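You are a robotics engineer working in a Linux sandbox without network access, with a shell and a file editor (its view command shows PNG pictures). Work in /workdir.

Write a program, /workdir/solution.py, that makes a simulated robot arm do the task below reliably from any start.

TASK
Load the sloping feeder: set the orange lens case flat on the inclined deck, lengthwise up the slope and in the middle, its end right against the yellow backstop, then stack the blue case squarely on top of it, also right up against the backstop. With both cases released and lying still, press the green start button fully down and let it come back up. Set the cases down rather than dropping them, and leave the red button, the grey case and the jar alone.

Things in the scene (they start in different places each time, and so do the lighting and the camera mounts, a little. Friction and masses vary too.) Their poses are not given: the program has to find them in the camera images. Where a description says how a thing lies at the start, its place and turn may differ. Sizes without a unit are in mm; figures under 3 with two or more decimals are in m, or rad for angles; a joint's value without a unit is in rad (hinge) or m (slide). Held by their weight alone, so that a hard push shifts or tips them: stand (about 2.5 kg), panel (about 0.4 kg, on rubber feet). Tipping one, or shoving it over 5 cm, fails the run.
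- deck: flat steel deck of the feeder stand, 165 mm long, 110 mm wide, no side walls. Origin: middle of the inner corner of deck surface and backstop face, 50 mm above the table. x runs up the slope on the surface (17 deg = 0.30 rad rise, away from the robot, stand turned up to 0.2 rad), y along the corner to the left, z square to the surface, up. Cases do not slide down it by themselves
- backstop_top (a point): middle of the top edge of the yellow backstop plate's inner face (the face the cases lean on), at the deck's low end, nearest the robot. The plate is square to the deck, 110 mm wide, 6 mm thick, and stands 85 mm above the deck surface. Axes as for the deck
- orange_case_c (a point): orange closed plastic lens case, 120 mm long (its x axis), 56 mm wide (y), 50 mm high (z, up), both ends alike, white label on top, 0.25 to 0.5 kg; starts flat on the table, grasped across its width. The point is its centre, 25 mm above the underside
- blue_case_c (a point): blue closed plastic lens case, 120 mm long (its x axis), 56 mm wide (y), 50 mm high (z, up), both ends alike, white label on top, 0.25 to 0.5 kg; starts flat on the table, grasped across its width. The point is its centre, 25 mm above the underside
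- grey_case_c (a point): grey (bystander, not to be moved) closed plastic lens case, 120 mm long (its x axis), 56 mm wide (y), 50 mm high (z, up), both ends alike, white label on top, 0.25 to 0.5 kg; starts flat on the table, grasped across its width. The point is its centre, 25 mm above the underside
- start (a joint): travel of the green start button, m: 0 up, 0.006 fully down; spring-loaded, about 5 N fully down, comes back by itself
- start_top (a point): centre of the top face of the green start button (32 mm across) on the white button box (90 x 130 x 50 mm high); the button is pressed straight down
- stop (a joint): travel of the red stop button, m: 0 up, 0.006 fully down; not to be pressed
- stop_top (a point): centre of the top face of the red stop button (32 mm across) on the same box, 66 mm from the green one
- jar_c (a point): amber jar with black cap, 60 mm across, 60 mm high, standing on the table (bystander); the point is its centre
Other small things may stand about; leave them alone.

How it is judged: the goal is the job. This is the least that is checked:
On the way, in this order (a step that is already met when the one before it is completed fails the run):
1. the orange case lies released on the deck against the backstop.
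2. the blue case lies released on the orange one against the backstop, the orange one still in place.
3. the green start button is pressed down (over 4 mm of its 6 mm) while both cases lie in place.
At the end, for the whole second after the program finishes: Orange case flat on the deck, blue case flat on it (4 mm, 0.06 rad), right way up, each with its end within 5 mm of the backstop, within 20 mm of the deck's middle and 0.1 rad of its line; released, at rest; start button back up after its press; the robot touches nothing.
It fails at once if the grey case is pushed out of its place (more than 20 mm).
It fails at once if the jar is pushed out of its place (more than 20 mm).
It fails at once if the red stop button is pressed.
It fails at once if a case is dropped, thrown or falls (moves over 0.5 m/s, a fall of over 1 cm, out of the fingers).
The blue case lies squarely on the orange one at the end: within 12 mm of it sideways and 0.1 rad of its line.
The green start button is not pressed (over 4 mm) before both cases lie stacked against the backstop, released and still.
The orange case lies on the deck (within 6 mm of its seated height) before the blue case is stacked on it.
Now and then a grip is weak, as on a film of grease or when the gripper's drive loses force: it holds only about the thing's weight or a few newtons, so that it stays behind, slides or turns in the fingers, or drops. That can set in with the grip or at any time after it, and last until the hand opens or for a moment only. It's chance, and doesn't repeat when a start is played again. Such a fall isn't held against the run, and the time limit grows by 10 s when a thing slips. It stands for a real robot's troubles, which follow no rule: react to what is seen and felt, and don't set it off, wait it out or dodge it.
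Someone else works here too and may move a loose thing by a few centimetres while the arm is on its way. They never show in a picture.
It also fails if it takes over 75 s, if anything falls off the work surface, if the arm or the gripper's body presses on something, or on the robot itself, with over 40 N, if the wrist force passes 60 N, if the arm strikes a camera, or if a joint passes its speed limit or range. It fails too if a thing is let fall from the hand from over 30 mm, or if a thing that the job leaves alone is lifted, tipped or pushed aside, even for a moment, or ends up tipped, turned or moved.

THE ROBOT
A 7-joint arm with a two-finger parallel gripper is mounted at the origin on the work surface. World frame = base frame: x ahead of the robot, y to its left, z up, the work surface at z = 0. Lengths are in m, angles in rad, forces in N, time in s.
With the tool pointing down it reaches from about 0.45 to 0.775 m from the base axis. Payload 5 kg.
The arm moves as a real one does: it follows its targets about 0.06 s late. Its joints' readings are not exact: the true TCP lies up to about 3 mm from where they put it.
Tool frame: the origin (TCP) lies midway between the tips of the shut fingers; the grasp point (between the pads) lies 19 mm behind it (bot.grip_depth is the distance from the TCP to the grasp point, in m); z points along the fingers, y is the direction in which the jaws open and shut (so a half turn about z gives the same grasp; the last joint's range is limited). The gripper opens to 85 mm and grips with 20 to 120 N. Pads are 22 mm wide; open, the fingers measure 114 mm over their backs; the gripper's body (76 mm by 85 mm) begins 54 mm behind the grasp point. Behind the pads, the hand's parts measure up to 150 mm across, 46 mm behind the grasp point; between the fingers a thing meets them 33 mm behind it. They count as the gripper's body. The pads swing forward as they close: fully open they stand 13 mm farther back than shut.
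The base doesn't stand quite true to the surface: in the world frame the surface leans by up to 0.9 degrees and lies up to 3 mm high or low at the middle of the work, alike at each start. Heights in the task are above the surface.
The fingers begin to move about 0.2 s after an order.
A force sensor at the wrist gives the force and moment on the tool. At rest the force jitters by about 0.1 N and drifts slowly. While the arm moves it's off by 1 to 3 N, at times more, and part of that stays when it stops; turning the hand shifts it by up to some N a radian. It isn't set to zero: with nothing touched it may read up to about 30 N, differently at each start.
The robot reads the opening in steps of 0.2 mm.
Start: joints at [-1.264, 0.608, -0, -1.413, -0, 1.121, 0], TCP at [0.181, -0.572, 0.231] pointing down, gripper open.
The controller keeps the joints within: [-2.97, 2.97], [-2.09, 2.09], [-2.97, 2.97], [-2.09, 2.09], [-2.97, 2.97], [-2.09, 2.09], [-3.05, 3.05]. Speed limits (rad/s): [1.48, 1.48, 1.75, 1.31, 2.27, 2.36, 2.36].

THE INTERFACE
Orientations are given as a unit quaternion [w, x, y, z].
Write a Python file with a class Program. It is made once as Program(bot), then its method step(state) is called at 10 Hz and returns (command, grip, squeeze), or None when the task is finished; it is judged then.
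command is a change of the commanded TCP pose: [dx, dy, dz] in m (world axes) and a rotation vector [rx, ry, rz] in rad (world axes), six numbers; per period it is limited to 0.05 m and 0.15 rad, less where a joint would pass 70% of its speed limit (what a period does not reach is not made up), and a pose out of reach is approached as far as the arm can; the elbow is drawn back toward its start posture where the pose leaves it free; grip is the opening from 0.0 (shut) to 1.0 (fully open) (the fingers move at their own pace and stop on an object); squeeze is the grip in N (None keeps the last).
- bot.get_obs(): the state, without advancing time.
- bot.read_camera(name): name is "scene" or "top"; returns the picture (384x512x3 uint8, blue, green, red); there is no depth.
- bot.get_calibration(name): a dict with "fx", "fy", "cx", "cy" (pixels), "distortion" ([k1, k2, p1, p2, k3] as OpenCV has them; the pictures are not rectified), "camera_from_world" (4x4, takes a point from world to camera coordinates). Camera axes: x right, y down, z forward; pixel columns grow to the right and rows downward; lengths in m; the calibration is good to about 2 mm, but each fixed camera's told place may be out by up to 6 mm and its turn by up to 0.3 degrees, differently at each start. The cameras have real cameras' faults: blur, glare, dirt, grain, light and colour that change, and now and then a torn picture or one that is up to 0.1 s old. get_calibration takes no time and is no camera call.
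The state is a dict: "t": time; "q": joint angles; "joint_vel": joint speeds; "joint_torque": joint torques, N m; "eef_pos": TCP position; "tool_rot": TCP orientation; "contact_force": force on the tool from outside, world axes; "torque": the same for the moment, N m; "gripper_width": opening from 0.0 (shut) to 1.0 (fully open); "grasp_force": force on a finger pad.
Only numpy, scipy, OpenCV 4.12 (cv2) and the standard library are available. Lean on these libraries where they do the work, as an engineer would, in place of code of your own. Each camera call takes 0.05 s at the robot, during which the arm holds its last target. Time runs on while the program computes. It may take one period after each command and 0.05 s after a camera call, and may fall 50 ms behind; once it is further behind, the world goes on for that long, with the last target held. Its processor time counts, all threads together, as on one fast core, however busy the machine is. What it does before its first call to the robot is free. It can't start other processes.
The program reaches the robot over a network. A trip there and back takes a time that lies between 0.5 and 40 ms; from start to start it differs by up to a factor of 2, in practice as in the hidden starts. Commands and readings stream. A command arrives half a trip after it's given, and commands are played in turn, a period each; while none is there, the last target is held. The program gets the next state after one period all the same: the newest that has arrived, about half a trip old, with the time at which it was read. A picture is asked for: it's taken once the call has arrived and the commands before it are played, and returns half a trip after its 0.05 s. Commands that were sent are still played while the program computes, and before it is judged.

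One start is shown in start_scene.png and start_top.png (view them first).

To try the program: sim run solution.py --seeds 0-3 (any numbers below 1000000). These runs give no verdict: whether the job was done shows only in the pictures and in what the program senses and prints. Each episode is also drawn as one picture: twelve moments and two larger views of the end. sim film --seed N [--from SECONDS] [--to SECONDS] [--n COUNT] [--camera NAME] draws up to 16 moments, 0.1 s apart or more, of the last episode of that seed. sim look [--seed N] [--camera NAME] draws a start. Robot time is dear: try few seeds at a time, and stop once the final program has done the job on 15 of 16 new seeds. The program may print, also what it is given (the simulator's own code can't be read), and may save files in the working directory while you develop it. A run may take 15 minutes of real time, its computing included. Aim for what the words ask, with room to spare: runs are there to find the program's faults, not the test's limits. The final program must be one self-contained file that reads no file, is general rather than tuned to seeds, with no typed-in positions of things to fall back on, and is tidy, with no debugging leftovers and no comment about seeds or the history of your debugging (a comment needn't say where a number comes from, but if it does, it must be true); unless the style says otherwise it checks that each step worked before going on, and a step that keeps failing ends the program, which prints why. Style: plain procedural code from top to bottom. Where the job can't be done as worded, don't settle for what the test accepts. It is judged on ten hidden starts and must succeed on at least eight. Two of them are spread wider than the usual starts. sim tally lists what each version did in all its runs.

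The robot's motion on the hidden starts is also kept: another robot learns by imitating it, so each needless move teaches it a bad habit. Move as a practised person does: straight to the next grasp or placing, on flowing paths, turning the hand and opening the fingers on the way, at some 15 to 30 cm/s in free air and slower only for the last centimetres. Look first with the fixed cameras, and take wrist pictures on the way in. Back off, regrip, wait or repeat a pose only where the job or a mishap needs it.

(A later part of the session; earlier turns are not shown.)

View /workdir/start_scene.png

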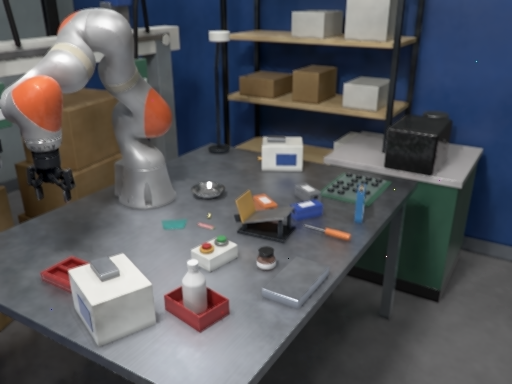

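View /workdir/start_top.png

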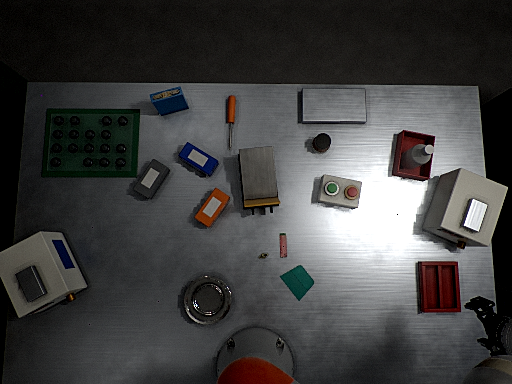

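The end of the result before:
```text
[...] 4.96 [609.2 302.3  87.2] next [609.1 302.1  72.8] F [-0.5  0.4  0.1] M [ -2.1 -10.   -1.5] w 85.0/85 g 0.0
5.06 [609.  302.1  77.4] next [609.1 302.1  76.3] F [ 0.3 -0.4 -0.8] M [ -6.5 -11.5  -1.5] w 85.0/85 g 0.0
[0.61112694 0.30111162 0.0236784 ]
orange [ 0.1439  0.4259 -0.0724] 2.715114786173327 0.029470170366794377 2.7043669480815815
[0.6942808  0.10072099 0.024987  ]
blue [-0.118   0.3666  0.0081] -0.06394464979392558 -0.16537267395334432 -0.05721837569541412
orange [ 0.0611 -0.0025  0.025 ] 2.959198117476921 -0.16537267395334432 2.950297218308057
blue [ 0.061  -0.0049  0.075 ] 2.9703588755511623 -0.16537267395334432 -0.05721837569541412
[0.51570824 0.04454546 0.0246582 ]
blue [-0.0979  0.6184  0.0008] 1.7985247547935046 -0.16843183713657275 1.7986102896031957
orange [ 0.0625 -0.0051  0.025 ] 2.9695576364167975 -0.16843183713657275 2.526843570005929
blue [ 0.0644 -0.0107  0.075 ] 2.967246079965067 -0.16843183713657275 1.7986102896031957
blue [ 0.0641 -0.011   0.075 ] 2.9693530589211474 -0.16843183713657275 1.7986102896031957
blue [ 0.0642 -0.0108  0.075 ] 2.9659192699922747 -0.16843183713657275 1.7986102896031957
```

```bash
cd /workdir; cat > e2.py <<'E'
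exec(open('ed.py').read())
rep("CARRY_SQUEEZE, LIGHT_SQUEEZE = 30.0, 20.0\n","SQUEEZE = 25.0\n")
rep("3.0, 11.0, 18.0","3.0, 5.0, 18.0")
rep("robot.opening / FULL_OPENING, robot.squeeze","robot.opening / FULL_OPENING, SQUEEZE")
rep("    robot.squeeze = LIGHT_SQUEEZE  # lets the case pivot flat under the seating force\n","")
rep(" squeeze=CARRY_SQUEEZE,","")
rep("CASE = np","DECK = np.array([0.165, 0.110])\nCASE = np")
func("fit",'''
def adjust(patches, shape, place, start):
    """Adjust p, two shifts and perhaps a turn, so that the shape at place(p) matches the patches.

    A patch is (view, columns, rows, values). Returns p and the match: a correlation, 1 at best.
    """
    start = np.array(start, float)
    scale = np.array([0.003, 0.003, 0.06])[:len(start)]

    def misfit(x):
        T = place(start + (x - 1) * scale)
        errors = [expected_pixels(view, shape, T, u, v, seen) - seen for view, u, v, seen in patches]
        return np.concatenate([*errors, 0.02 * (x - 1)])

    result = least_squares(misfit, np.ones(len(start)), diff_step=0.01, ftol=2e-3, max_nfev=10)
    return start + (result.x - 1) * scale, 1 - result.cost / len(patches)


def fit(views, colour, shape, place, start, boxes=()):
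    """Fit a coloured shape that lies near place(start). Returns p, the match and the share in sight."""
    T = place(np.array(start, float))
    patches, in_sight = [], 0.0
    for view in views:
        solid, free = [transform(T, shape[0])], unblocked(view, T, boxes)
        share = free[outline_mask(view, solid, 0)].mean()
        in_sight = max(in_sight, share)
        if share > 0.1:
            v, u = np.nonzero(outline_mask(view, solid, 5) & free)
            patches.append((view, u, v, normalised(colour_map(view, colour)[v, u])))
    if not patches:
        return np.array(start, float), 0.0, in_sight
    return *adjust(patches, shape, place, start), in_sight
''')
rep("max(0.2, np.sort","max(0.15, np.sort")
rep('''    return fit([view], colour, shape, place, max(candidates)[1:1 + size], boxes)
''','''    start = np.array(max(candidates)[1:1 + size])
    near = fit([view], colour, shape, place, np.zeros(size), boxes)
    if np.hypot(*(start - near[0])[:2]) < 0.010 and np.all(np.abs(start - near[0])[2:] < 0.25):
        return near
    far = fit([view], colour, shape, place, start, boxes)
    return far if far[1] > near[1] + 0.03 and far[2] > 0.2 else near
''')
rep("return shifts[edge > edge.max() - 0.02].mean(0) if","return 0.7 * shifts[edge > edge.max() - 0.02].mean(0) if")
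rep('''the error of the top camera's told pose on the table."""''','''the error of the top camera's told pose on the table.

    Only part of it is taken, since the error at the foot is not quite the error at the work.
    """''')
rep('''from the outline of the yellow backstop."""''','''roughly from the yellow backstop, then from the edges of deck and backstop."""''')
rep('''        raise Mishap("the feeder is not to be seen")
    return place(p)
''','''        raise Mishap("the feeder is not to be seen")

    # Each edge: its two ends in the deck's frame and the direction across it.
    (length, width), (back, _, _), (_, side, height) = DECK, *PLATE_BOX
    edges = [((0.02, side, 0), (length, side, 0), (0, 1, 0)), ((0.02, -side, 0), (length, -side, 0), (0, 1, 0)),
             ((length, -side, 0), (length, side, 0), (1, 0, 0)),
             ((back, -side, height), (back, side, height), (1, 0, 0))]
    points = np.array([np.linspace(a, b, 20) + 0.0022 * sign * np.array(across)
                       for sign in (1, -1) for a, b, across in edges])
    shifts = np.mgrid[-8:9, -8:9, 0:1].reshape(3, -1).T * 0.001
    origin = place(p)[None, :3, 3]
    in_picture = project(top, origin + shifts) - project(top, origin)
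    candidates = []
    for turn in np.linspace(-0.03, 0.03, 7):
        pixels = project(top, transform(place(p + [0, 0, turn]), points.reshape(-1, 3)))
        outer, inner = sample(top.grey, pixels + in_picture[:, None]).reshape(len(shifts), 2, 4, -1).swapaxes(0, 1)
        strength = np.sqrt(np.abs((outer - inner).mean(-1))).sum(-1)
        score = strength - 20 * np.linalg.norm(shifts, axis=1) - 2 * abs(turn)
        candidates.append((score.max(), *shifts[score.argmax(), :2], turn))
    return place(p + max(candidates)[1:])
''')
rep("(length, width), (back, _, _), (_, side, height) = DECK, *PLATE_BOX","length, (back, _, _), (_, side, height) = DECK_LENGTH, *PLATE_BOX")
rep("DECK = np.array([0.165, 0.110])\n","")
rep("DECK_HEIGHT = 0.050","DECK_HEIGHT, DECK_LENGTH = 0.050, 0.165")
rep("[0.165, 0.058, 0.0]","[DECK_LENGTH, 0.058, 0.0]")
rep("map_coordinates(top.grey, (project(top, radius * outward) + in_picture[:, None]).T[::-1], order=1)","sample(top.grey, project(top, radius * outward) + in_picture[:, None])")
rep("mean(1).max(0)","mean(-1).max(0)")
rep("def colour_map(",'''def sample(image, pixels):
    return map_coordinates(image, [pixels[..., 1], pixels[..., 0]], order=1)


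def colour_map(''')
rep("def find_case_again(",'''def find_finger(scene, colour, tool, case):
    """How far the near finger, a gap in the colour of the held case's side, appears from where the arm puts it."""
    near = np.sign((scene.eye - tool[:3, 3]) @ tool[:3, 1])
    low, high = hand_boxes(CASE[1])[1 if near > 0 else 4]
    finger = corners(np.add(low, [0, 0, -0.03]), high)
    side = np.sign((scene.eye - case[:3, 3]) @ case[:3, 1]) * CASE[1] / 2
    wall = transform(case, corners([-0.052, side, -0.020], [0.052, side, 0.018]))
    v, u = np.nonzero(outline_mask(scene, [wall], 0))
    depth = colour_map(scene, colour) * np.exp(scene.grey)

    def place(p):
        return shifted(tool, case[:3, [0, 2]] @ p)

    patches = [(scene, u, v, normalised(-depth[v, u]))]
    return max((adjust(patches, [finger], place, (x, 0.004)) for x in (-0.008, 0.008)), key=lambda r: r[1])


def find_case_again(''')
save()
E
python3 e2.py; cat > t6.py <<'E'
import sys,importlib
np=__import__('numpy'); np.set_printoptions(precision=1,suppress=True)
tiles=[]
for n in (6,7,8,9):
    sys.argv=['',n]; import show; importlib.reload(show); from show import *
    top=view(0)[0]; deck=find_deck(top); print(n,'deck change',(deck-D['world']['deck'])[:2,3]*1e3,heading(deck)-heading(D['world']['deck']))
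    for who,idx,col,T,r in D['fits']:
        if who=='find_case_again' and len(idx)==1 and T[2,3]>.05: print('   ',col,(np.linalg.inv(deck)@T)[:3,3]*1e3,'%.3f'%((heading(T)-heading(deck)+1.57)%np.pi-1.57))
        if who=='measure_grip':
            v,im,st=view(idx[0]); f,m=find_finger(v,col,tool_pose(st),T); print(' %.1f'%st['t'],col,r[0]*1e3,'finger',f*1e3,'%.2f'%m,'rel',(r[0][:2]-f)*1e3)
E
python3 t6.py
cat > t7.py <<'E'
exec(open('off.py').read().split('W={}')[0])
ims=[];S=4
for i in range(int(sys.argv[1]),int(sys.argv[1])+50):
    top=look(Program(B(i)).robot,'top');T=find_deck(top)
    big=cv2.resize(cv2.imread('looks/top_%d.png'%i),None,fx=S,fy=S,interpolation=cv2.INTER_CUBIC)
    for P in (corners(*PLATE_BOX),corners([0,-.055,0],[.165,.055,0])):
        for q in ((project(top,transform(T,P))+.5)*S-.5).round().astype(int): cv2.circle(big,tuple(map(int,q)),2,(0,255,0),-1)
    u=project(top,transform(T,[[.065,0,0]]))[0]*S
    ims.append(cv2.getRectSubPix(big,(200,300),tuple(map(float,u))))
cv2.imwrite('v0.png',np.vstack([np.hstack(ims[i*10:i*10+10]) for i in range(5)]))
E
python3 t7.py 0
```

View /workdir/v0.png

```text
6 deck change [1. 1.] 3.572582271063607e-05
 7.6 orange [ -1.7   7.5 -10.6] finger [0.6 3.1] 0.95 rel [-2.2  4.4]
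 17.3 blue [-2.4 10.9 30.2] finger [2.2 5.9] 0.91 rel [-4.6  5. ]
7 deck change [ 0. -0.] 0.009922439933224253
 13.2 orange [-2.8  2.4 -6.4] finger [3.7 4.9] 0.95 rel [-6.5 -2.5]
 21.2 blue [ 1.   8.5 43. ] finger [3.3 0.7] 0.94 rel [-2.3  7.8]
8 deck change [1. 1.] -2.5295956649074025e-06
 7.5 orange [9.7 4.7 6. ] finger [0.6 6.2] 0.95 rel [ 9.1 -1.5]
 7.5 orange [9.  1.9 3.7] finger [-0.4  5.8] 0.95 rel [ 9.4 -3.9]
    orange [60.3 -3.7 25.2] -0.017
 20.8 blue [ -7.4   9.3 114.4] finger [-1.3  4.6] 0.90 rel [-6.   4.7]
 20.9 blue [ -7.4   8.4 123.4] finger [-1.3  3.5] 0.93 rel [-6.1  4.9]
    blue [60.2 -6.1 75.2] -0.006
9 deck change [4. 0.] 0.00015317401517608853
 7.3 orange [-22.4   3.1 -42.2] finger [-9.1  8.8] 0.92 rel [-13.4  -5.7]
 7.3 orange [-24.3  -0.7 -14.7] finger [-10.7   2.6] 0.91 rel [-13.7  -3.4]
    orange [58.8 -5.8 26.2] -0.004
 23.6 blue [-21.5   8.   54. ] finger [-12.3   5.6] 0.87 rel [-9.1  2.4]
 23.7 blue [-22.2   5.4  50.4] finger [-12.9   2.5] 0.93 rel [-9.3  3. ]
    blue [ 60.6 -11.4  76.2] -0.006
 33.6 blue [-12.8   5.6  64.5] finger [-11.7   3.7] 0.92 rel [-1.1  1.9]
 33.7 blue [-12.9   4.3  51.6] finger [-10.9   4.7] 0.91 rel [-2.  -0.4]
    blue [ 60.3 -11.7  76.2] -0.004
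 43.3 blue [-12.2   7.1  66.1] finger [-10.7   5. ] 0.91 rel [-1.5  2. ]
 43.3 blue [-12.7   4.   49.1] finger [-12.1   4.1] 0.91 rel [-0.6 -0.1]
    blue [ 60.5 -11.5  76.2] -0.007
```

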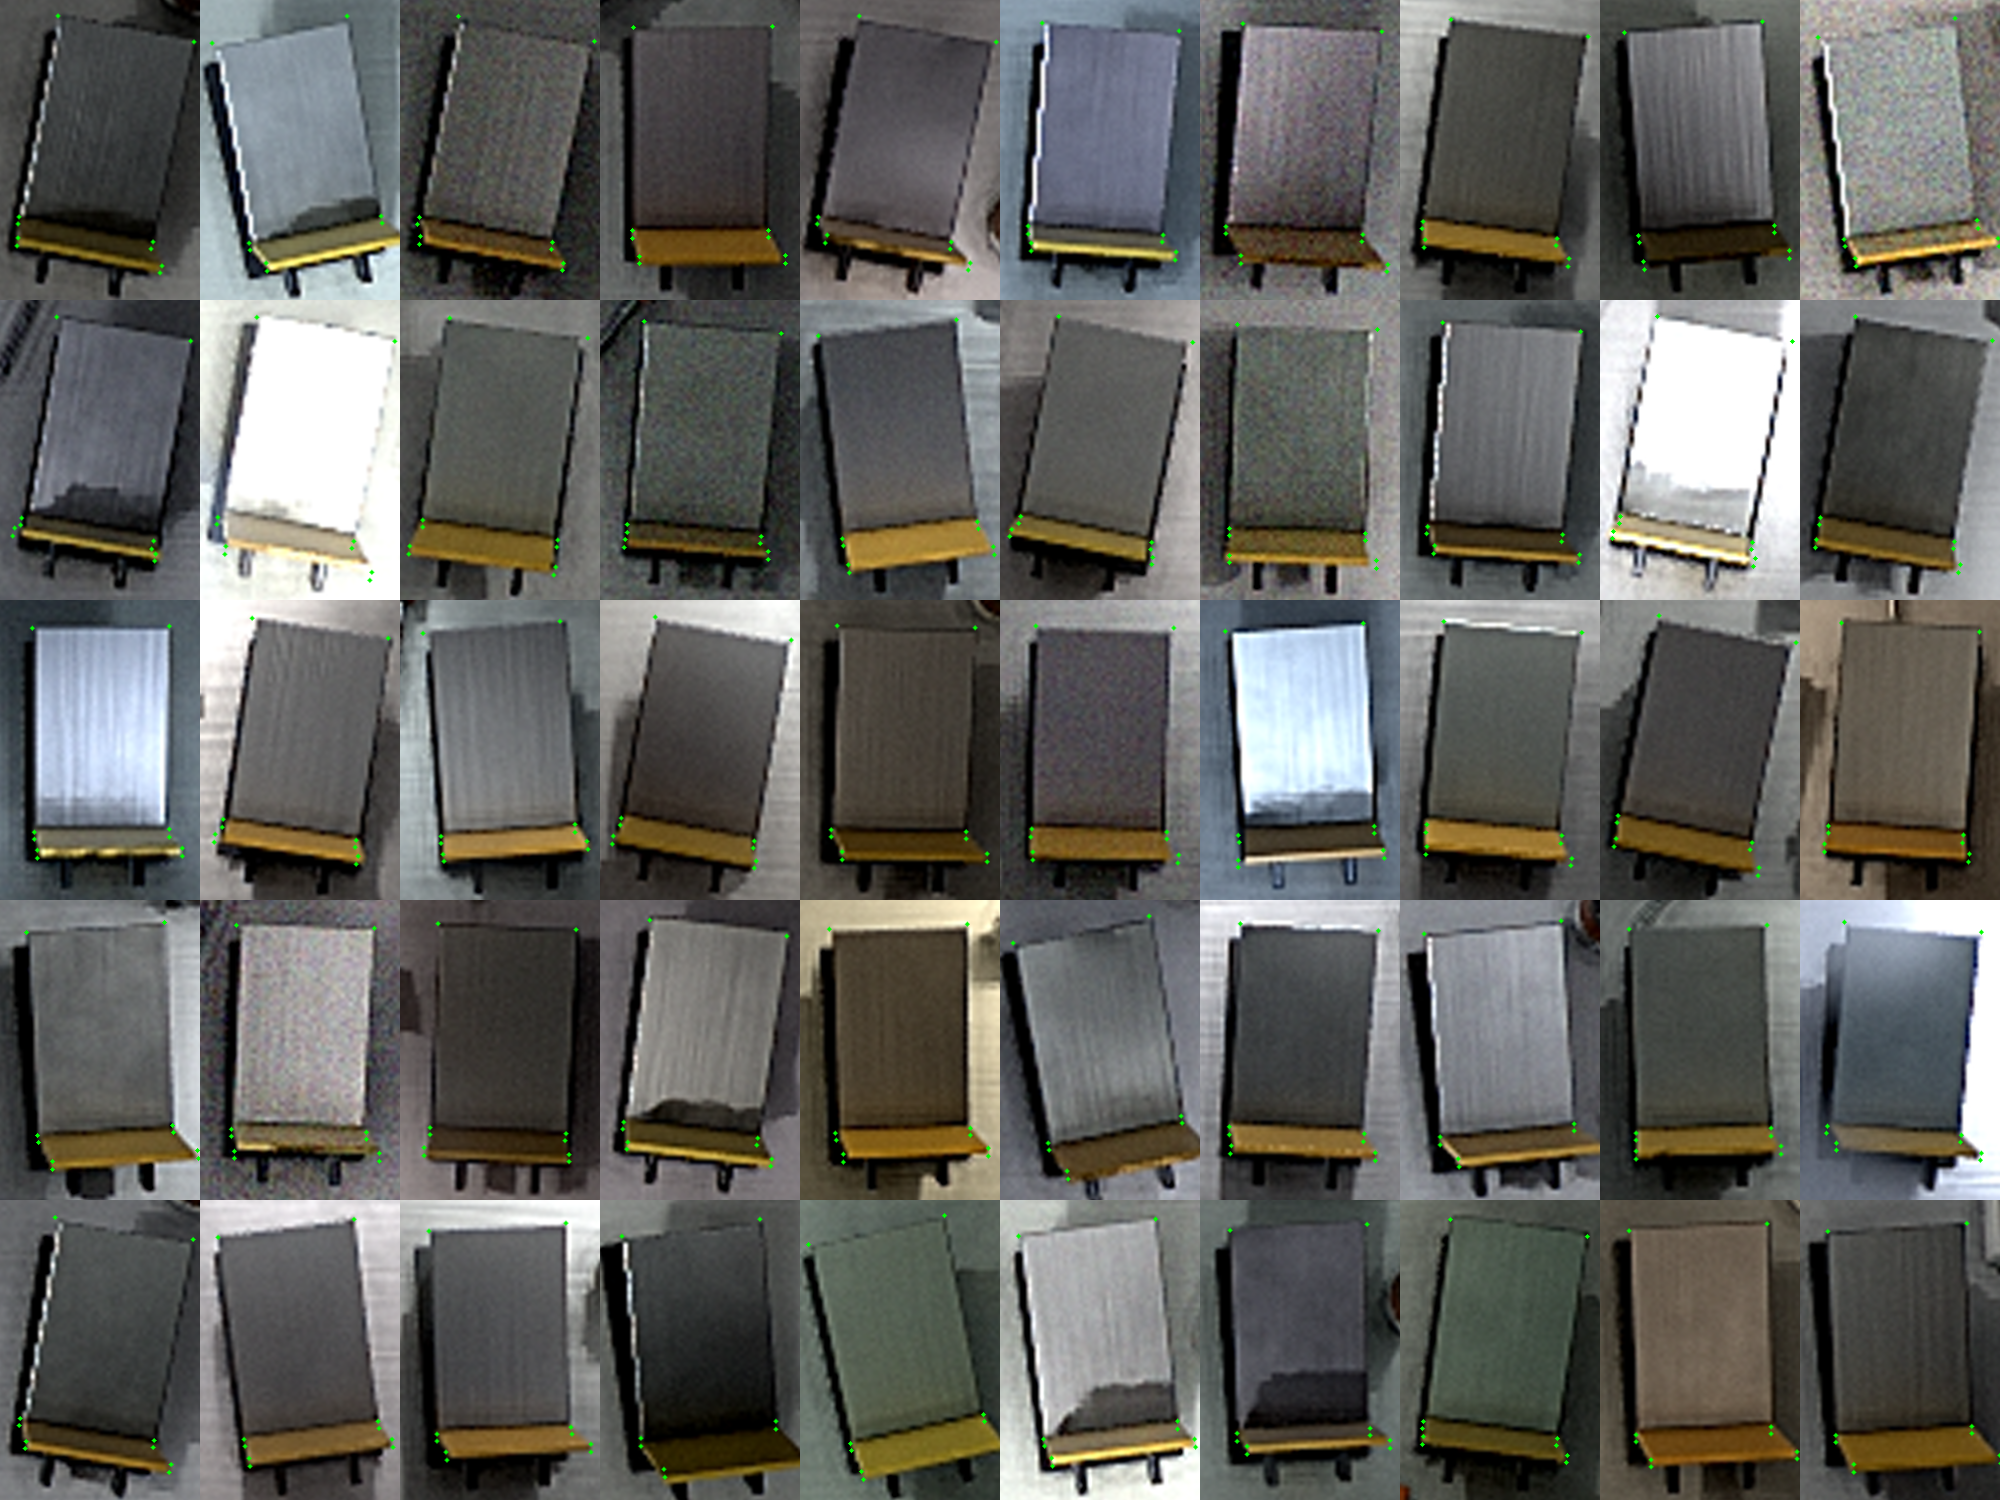

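```bash
cd /workdir; cat > e3.py <<'E'
exec(open('ed.py').read())
s=re.sub(r'def find_finger\(.*?\n\n\n','',s,flags=re.S)
rep("SQUEEZE = 25.0","SQUEEZE = 20.0  # light, so that a case slides in the pads before a contact gets hard")
save()
E
python3 e3.py; cat > t8.py <<'E'
import sys,importlib
import numpy as np; np.set_printoptions(precision=0,suppress=True,linewidth=200)
import solution as S
items=[];conf=[]
for n in (6,7,8,9):
    sys.argv=['',n]; import show; importlib.reload(show); from show import *
    last=0
    for who,idx,col,T,r in D['fits']:
        if who=='measure_grip':
            v,im,st=view(idx[0])
            if st['t']-last>1: items.append((v,col,T@np.linalg.inv(slipped(np.eye(4))(r[0])),r[0]))
            last=st['t']
    for col in STACK: conf.append((view(1)[0],col,D['world'][col],obstacles(D['world'],(col,))))
src=open('solution.py').read()
for blur in (1.1,1.8,2.5):
  for pw in (0,.5,1):
    ns={}; exec(src.replace('/ 1.1)','/ %f)'%blur).replace('return view.chroma * np.exp(-np.sq','return view.chroma * np.exp(view.grey*%f) * np.exp(-np.sq'%pw),ns)
    P=np.array([ns['fit']([v],c,CASE_SHAPE,slipped(T),p)[0] for v,c,T,p in items])*1e3
    Q=np.array([ns['fit']([v],c,CASE_SHAPE,slid(T),(0,0,0),b)[0] for v,c,T,b in conf])*1e3
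    print(blur,pw,'dx',P[:,0],'dz',P[:,1],'%.1f'%P[:,1].std(),'pitch',P[:,2],'%.0f'%P[:,2].std(),'table rms',np.sqrt((Q**2).mean(0)))
E
python3 t8.py
sh mkdev.sh; cat dev.py > slip.py; cat >> slip.py <<'E'
def job(robot):
    world=survey(robot)
    yield from pick(robot,world,0)
    yield from hold_still(robot,2)
    for i in range(16):
        yield command(robot,shifted(robot.target,-.0002*UP))
        f=robot.state['contact_force']-robot.rest_force; print(robot.state['eef_pos'][2].round(4),f.round(1),round(robot.state['grasp_force'],1),round(opening_now(robot),4))
        if f[2]>48: break
E
sim run slip.py --seeds 5
```

```text
1.1 0 dx [ -2.  -2.  -3.   1.  10.  -7. -22. -22. -13. -12.] dz [ 8. 11.  2.  8.  5.  9.  3.  8.  6.  7.] 2.6 pitch [-11.  31.  -6.  52.   6. 117. -43.  55.  66.  67.] 45 table rms [ 7.  6. 61.]
1.1 0.5 dx [ -1.  -2.  -2.   1.  10.  -7. -22. -22. -13. -13.] dz [ 7. 11.  3.  8.  5. 10.  4.  8.  5.  7.] 2.4 pitch [-19.  31.  -9.  61.   5. 114. -42.  50.  61.  62.] 45 table rms [ 7.  6. 51.]
1.1 1 dx [ -0.  -2.  -1.   2.  10.  -6. -22. -22. -14. -13.] dz [ 7. 10.  3.  8.  5. 10.  4.  8.  5.  7.] 2.2 pitch [ -5.  43.  -7.  66.  15. 115. -41.  46.  55.  59.] 42 table rms [ 7.  6. 50.]
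1.8 0 dx [ -2.  -2.  -3.   1.  10.  -7. -23. -22. -13. -12.] dz [ 8. 11.  3.  8.  5. 10.  3.  9.  6.  8.] 2.6 pitch [-11.  38.  -8.  56.  15. 125. -37.  76.  75.  88.] 49 table rms [ 6.  6. 70.]
1.8 0.5 dx [ -1.  -2.  -2.   2.  10.  -6. -23. -22. -13. -13.] dz [ 8. 11.  3.  8.  5. 10.  4.  8.  6.  7.] 2.4 pitch [-13.  34. -12.  65.  19. 123. -35.  66.  69.  78.] 47 table rms [ 7.  6. 61.]
1.8 1 dx [ -1.  -2.  -1.   2.  10.  -6. -22. -23. -14. -13.] dz [ 7. 10.  3.  9.  6. 10.  5.  8.  6.  7.] 2.1 pitch [ -3.  47. -10.  78.  26. 123. -37.  55.  63.  71.] 45 table rms [ 7.  6. 60.]
2.5 0 dx [ -2.  -2.  -3.   1.   9.  -7. -23. -22. -13. -12.] dz [ 8. 12.  3.  9.  6. 10.  4.  9.  6.  8.] 2.6 pitch [ -6.  43. -13.  67.  26. 140. -28.  89.  91. 103.] 53 table rms [ 6.  6. 81.]
2.5 0.5 dx [ -2.  -2.  -2.   2.   9.  -6. -23. -22. -13. -13.] dz [ 8. 11.  3.  9.  6. 10.  4.  9.  6.  8.] 2.3 pitch [-11.  43. -11.  78.  26. 129. -31.  79.  83.  89.] 50 table rms [ 7.  6. 71.]
2.5 1 dx [ -1.  -2.  -1.   3.   9.  -6. -23. -23. -14. -13.] dz [ 7. 10.  3.  9.  8. 10.  5.  9.  6.  7.] 2.1 pitch [ -6.  49. -14.  90.  41. 127. -35.  68.  70.  79.] 48 table rms [ 8.  7. 69.]
seed 5: ran (1.92 s, 0.38 s of it while the program computed)
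  peaks (forces smoothed over 0.04 s; joint_speed as a share of its limit): {'wrist_N': 0.03, 'joint_speed': 0.0}
  printed:
    0.2 find_deck yellow [ 541. -111.  -75.] m 0.93 vis 1.00
    0.2 survey yellow [-1.  2.] m 0.97 vis 1.00
    0.2 survey orange [  0.   0. -11.] m 0.96 vis 1.00
    0.2 survey blue [ -1.   1. -94.] m 0.95 vis 1.00
    0.2 find_button green [-1.  1.] m 0.98 vis 1.00
    {'top': array([-0.6,  1.7,  0. ]), 'scene': array([-0.6, -1.6, -2.2])}
    Traceback (most recent call last):
      File "/workdir/slip.py", line 983, in step
        try: r=_P.step(s,st)
               ~~~~~~~^^^^^^
      File "/workdir/slip.py", line 953, in step
        return next(self.commands, None)
      File "/workdir/slip.py", line 992, in job
        yield from pick(robot,world,0)
      File "/workdir/slip.py", line 744, in pick
        robot.squeeze = CARRY_SQUEEZE
                        ^^^^^^^^^^^^^
    NameError: name 'CARRY_SQUEEZE' is not defined
    saved 10
1 run
```

```bash
cd /workdir; cat > e4.py <<'E'
exec(open('ed.py').read())
func("creep",'''
def creep(robot, direction, distance, speed, threshold):
    """Move slowly until something is touched, then ease off. Returns the force felt, or None."""
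    forces = [robot.rest_force]
    for _ in range(int(np.ceil(distance / (speed * PERIOD)))):
        yield command(robot, shifted(robot.target, speed * PERIOD * direction))
        check_grip(robot)
        force = robot.state["contact_force"]
        if (np.median(forces, axis=0) - force) @ direction > threshold \\
                or np.linalg.norm(force - robot.rest_force) > threshold + 4.0:
            ahead = (robot.target[:3, 3] - robot.state["eef_pos"]) @ direction
            yield command(robot, shifted(robot.target, -(ahead + 0.0002) * direction))
            return force - robot.rest_force
        forces.append(force)
    return None
''')
func("confirm_case",'''
def confirm_case(robot, world, colour):
    """Compare the scene camera's view of a case with the view when the top camera last saw it.

    Returns the case's shift, or None if it has turned or gone, and whether it is in plain sight.
    """
    place, boxes = slid(world[colour]), obstacles(world, (colour,))
    before, match_before, in_sight_before = fit([robot.reference], colour, CASE_SHAPE, place, (0, 0, 0), boxes)
    for _ in range(2):
        p, match, in_sight = track(look(robot, "scene"), colour, CASE_SHAPE, place, boxes, np.linspace(-0.4, 0.4, 3))
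        shift, turn = (p - before)[:2], (p - before)[2]
        if min(in_sight, in_sight_before) < 0.25 or match_before < 0.6:
            return np.zeros(2), False
        if np.hypot(*shift) < 0.009 and match > match_before - 0.25:
            return np.zeros(2), in_sight > 0.4
    measurable = min(match, match_before) > 0.75 and min(in_sight, in_sight_before) > 0.5 and abs(turn) < 0.2
    return shift if measurable else None, False
''')
func("pick",'''
def pick(robot, world, level):
    """Grasp the case of this level across its width."""
    colour = STACK[level]
    while True:
        grasp, opening, held = choose_grasp(robot, world, colour, level)[:3]
        normal = world[colour][:3, 2]
        yield from travel(robot, world, shifted(grasp, HOVER * normal), opening, 0.03)
        shift, sure = confirm_case(robot, world, colour)
        if shift is not None:
            break
        count_mishap(robot, f"the {colour} case is no longer where it was")
        top, scene = yield from step_aside(robot, world, world[colour])
        world[colour] = find_case_again(top, scene, world, colour)
    yield from catch_up(robot)
    if shift.any():
        print(f"the {colour} case has been moved by {1000 * np.hypot(*shift):.0f} mm; following it")
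        world[colour], robot.reference = slid(world[colour])(shift), look(robot, "scene")
        grasp, opening, held = choose_grasp(robot, world, colour, level)
        yield from follow(robot, line(robot.target, shifted(grasp, (HOVER - 0.012) * normal)), exit_speed=0.04,
                          opening=opening, periods_ahead=np.inf)
    for _ in range(8):
        if abs(opening_now(robot) - opening) > 0.003:
            yield from hold_still(robot, 1)

    # Where a finger might land on something, the tips feel their way past the level of the case's top.
    if not sure or clearance(grasp, hand_points(opening), obstacles(world, (colour,))) < 0.006 or opening < 0.075:
        _, (_, _, tip) = hand_boxes(opening)[1]
        tips_at_top = CASE[2] - GRASP_HEIGHT + tip + 0.011 * abs(held[0, 2])
        yield from follow(robot, line(robot.target, shifted(grasp, (tips_at_top + 0.003) * normal)), 0.1, 0.04, 0.01)
        if (yield from creep(robot, -normal, 0.006, 0.008, TOUCH_FORCE)) is not None:
            raise Mishap(f"a finger met something at the {colour} case")
    yield from follow(robot, line(robot.target, grasp), 0.15, 0.04, opening=0.0, periods_ahead=2)

    # A case gripped askew holds the fingers further apart than its width.
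    for _ in range(10):
        yield from hold_still(robot, 1)
        if robot.state["grasp_force"] > 1.0 and -0.003 < opening_now(robot) - CASE[1] < 0.0009:
            robot.held = held
            return
    raise Mishap(f"the fingers did not close squarely on the {colour} case")
''')
rep("colour, level)[:3]","colour, level)")
rep('''    return tools[best], opening, np.linalg.inv(grips[best]), room''','''    if room < 0:
        raise Failure(f"there is no room for the fingers beside the {colour} case")
    return tools[best], opening, np.linalg.inv(grips[best])''')
rep("SPEED, ACCELERATION","HOVER = 0.060  # above the grasp, for the last look\nSPEED, ACCELERATION")
func("measure_grip",'''
def measure_grip(robot, world, colour):
    """Look how the case sits in the fingers and update robot.held. Returns whether it sits level and high."""
    for _ in range(2):
        scene = look(robot, "scene")
        expected = tool_pose(robot.state) @ robot.held
        p, match, _ = track(scene, colour, CASE_SHAPE, slipped(expected), [], np.linspace(-0.9, 0.9, 7))
        along, height, pitch = p - [0, 0.004, 0]  # the picture lags the descending hand
        as_planned = match > 0.7 and height > -0.006 and abs(pitch) < 0.15
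        if as_planned:
            height = pitch = 0.0
            break
    if match > 0.7:
        along -= np.clip(along / 2, -0.005, 0.005)  # a small reading is half noise
        robot.held = slipped(robot.held)((along, height, pitch))
    world[colour] = tool_pose(robot.state) @ robot.held
    check_deck(scene, world)
    return as_planned
''')
rep("(0.008, 0.005) if as_planned else (0.012, 0.010)","(0.010, 0.005) if as_planned else (0.014, 0.010)")
rep("0.024, 0.009, TOUCH_FORCE)","0.032, 0.011, TOUCH_FORCE)")
rep("force @ normal < 0.7 * force @ upslope:","force @ normal < 0.7 * force @ upslope + 1.0:")
rep("np.abs(p[:2]).max() < 0.012 and abs(p[2]) < 0.15","np.abs(p[:2]).max() < 0.018 and abs(p[2]) < 0.18")
rep("np.hypot(*p) > 0.012:\n        print(\"the feeder","np.hypot(*p) > 0.015:\n        print(\"the feeder")
rep('''        world[lower] = find_case_again(top, scene, world, lower)
''','''        seen = {**world, lower: find_case_again(top, scene, world, lower)}
        if not (lies_in_place(world, 0) and lies_in_place(seen, 0)):  # else the arm knows its place better
            world[lower] = seen[lower]
''')
rep("x < 0.003 and y < (0.008 if level else 0.014)","x < 0.0035 and y < (0.009 if level else 0.014)")
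rep('''            if robot.held is None:
                unsure = True
            else:
                margin += 0.025
''','''            if robot.held is not None:
                margin += 0.025
            else:
                unsure = not stayed_behind(robot, world, STACK[min(loaded, 1)])
''')
rep("def count_mishap(",'''def stayed_behind(robot, world, colour):
    """Whether the fingers slid off a case as they rose, so that it must still lie below them."""
    offset = (np.linalg.inv(world[colour]) @ robot.target)[:3, 3]
    on_the_table = world[colour][2, 3] < CASE[2]
    return on_the_table and opening_now(robot) < 0.047 and np.hypot(*offset[:2]) < 0.03 and offset[2] > 0.015


def count_mishap(''')
save()
E
python3 e4.py
cat >> mkdev.sh <<'E'
cat >> dev.py <<'F'
_job=job
def job(robot):
    yield from _job(robot)
    print('done at %.1f'%robot.state['t'])
    top=_look(robot,'top',2); im=np.median([robot.bot.read_camera('top') for _ in range(2)],0); _D['final']=(im,robot.bot.read_camera('scene'))
    deck=_D['world']['deck']; T=deck@pose((.06,0,.075))
    p,m,vis=_fit([top],'blue',CASE_SHAPE,slid(T),(0,0,0)); print('FINAL blue gap,y,yaw',(p*1e3).round(1),'%.2f %.2f'%(m,vis))
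F
E
sh mkdev.sh; (cat dev.py; sed -n '/^def job(robot):$/,$p' slip.py | tail -9) > slip2.py; tail -9 slip2.py | head -2; sim run slip2.py --seeds 5
```

```text
        return r
def job(robot):
seed 5: stopped at 0.00 s: the program stopped with an error, or used up its computing time (0.0 s)
  peaks (forces smoothed over 0.04 s; joint_speed as a share of its limit): {'wrist_N': 0.0, 'joint_speed': 0.0}
  printed:
    Traceback (most recent call last):
      File "/workdir/slip2.py", line 1027
        return r
    IndentationError: unexpected indent
1 run
```

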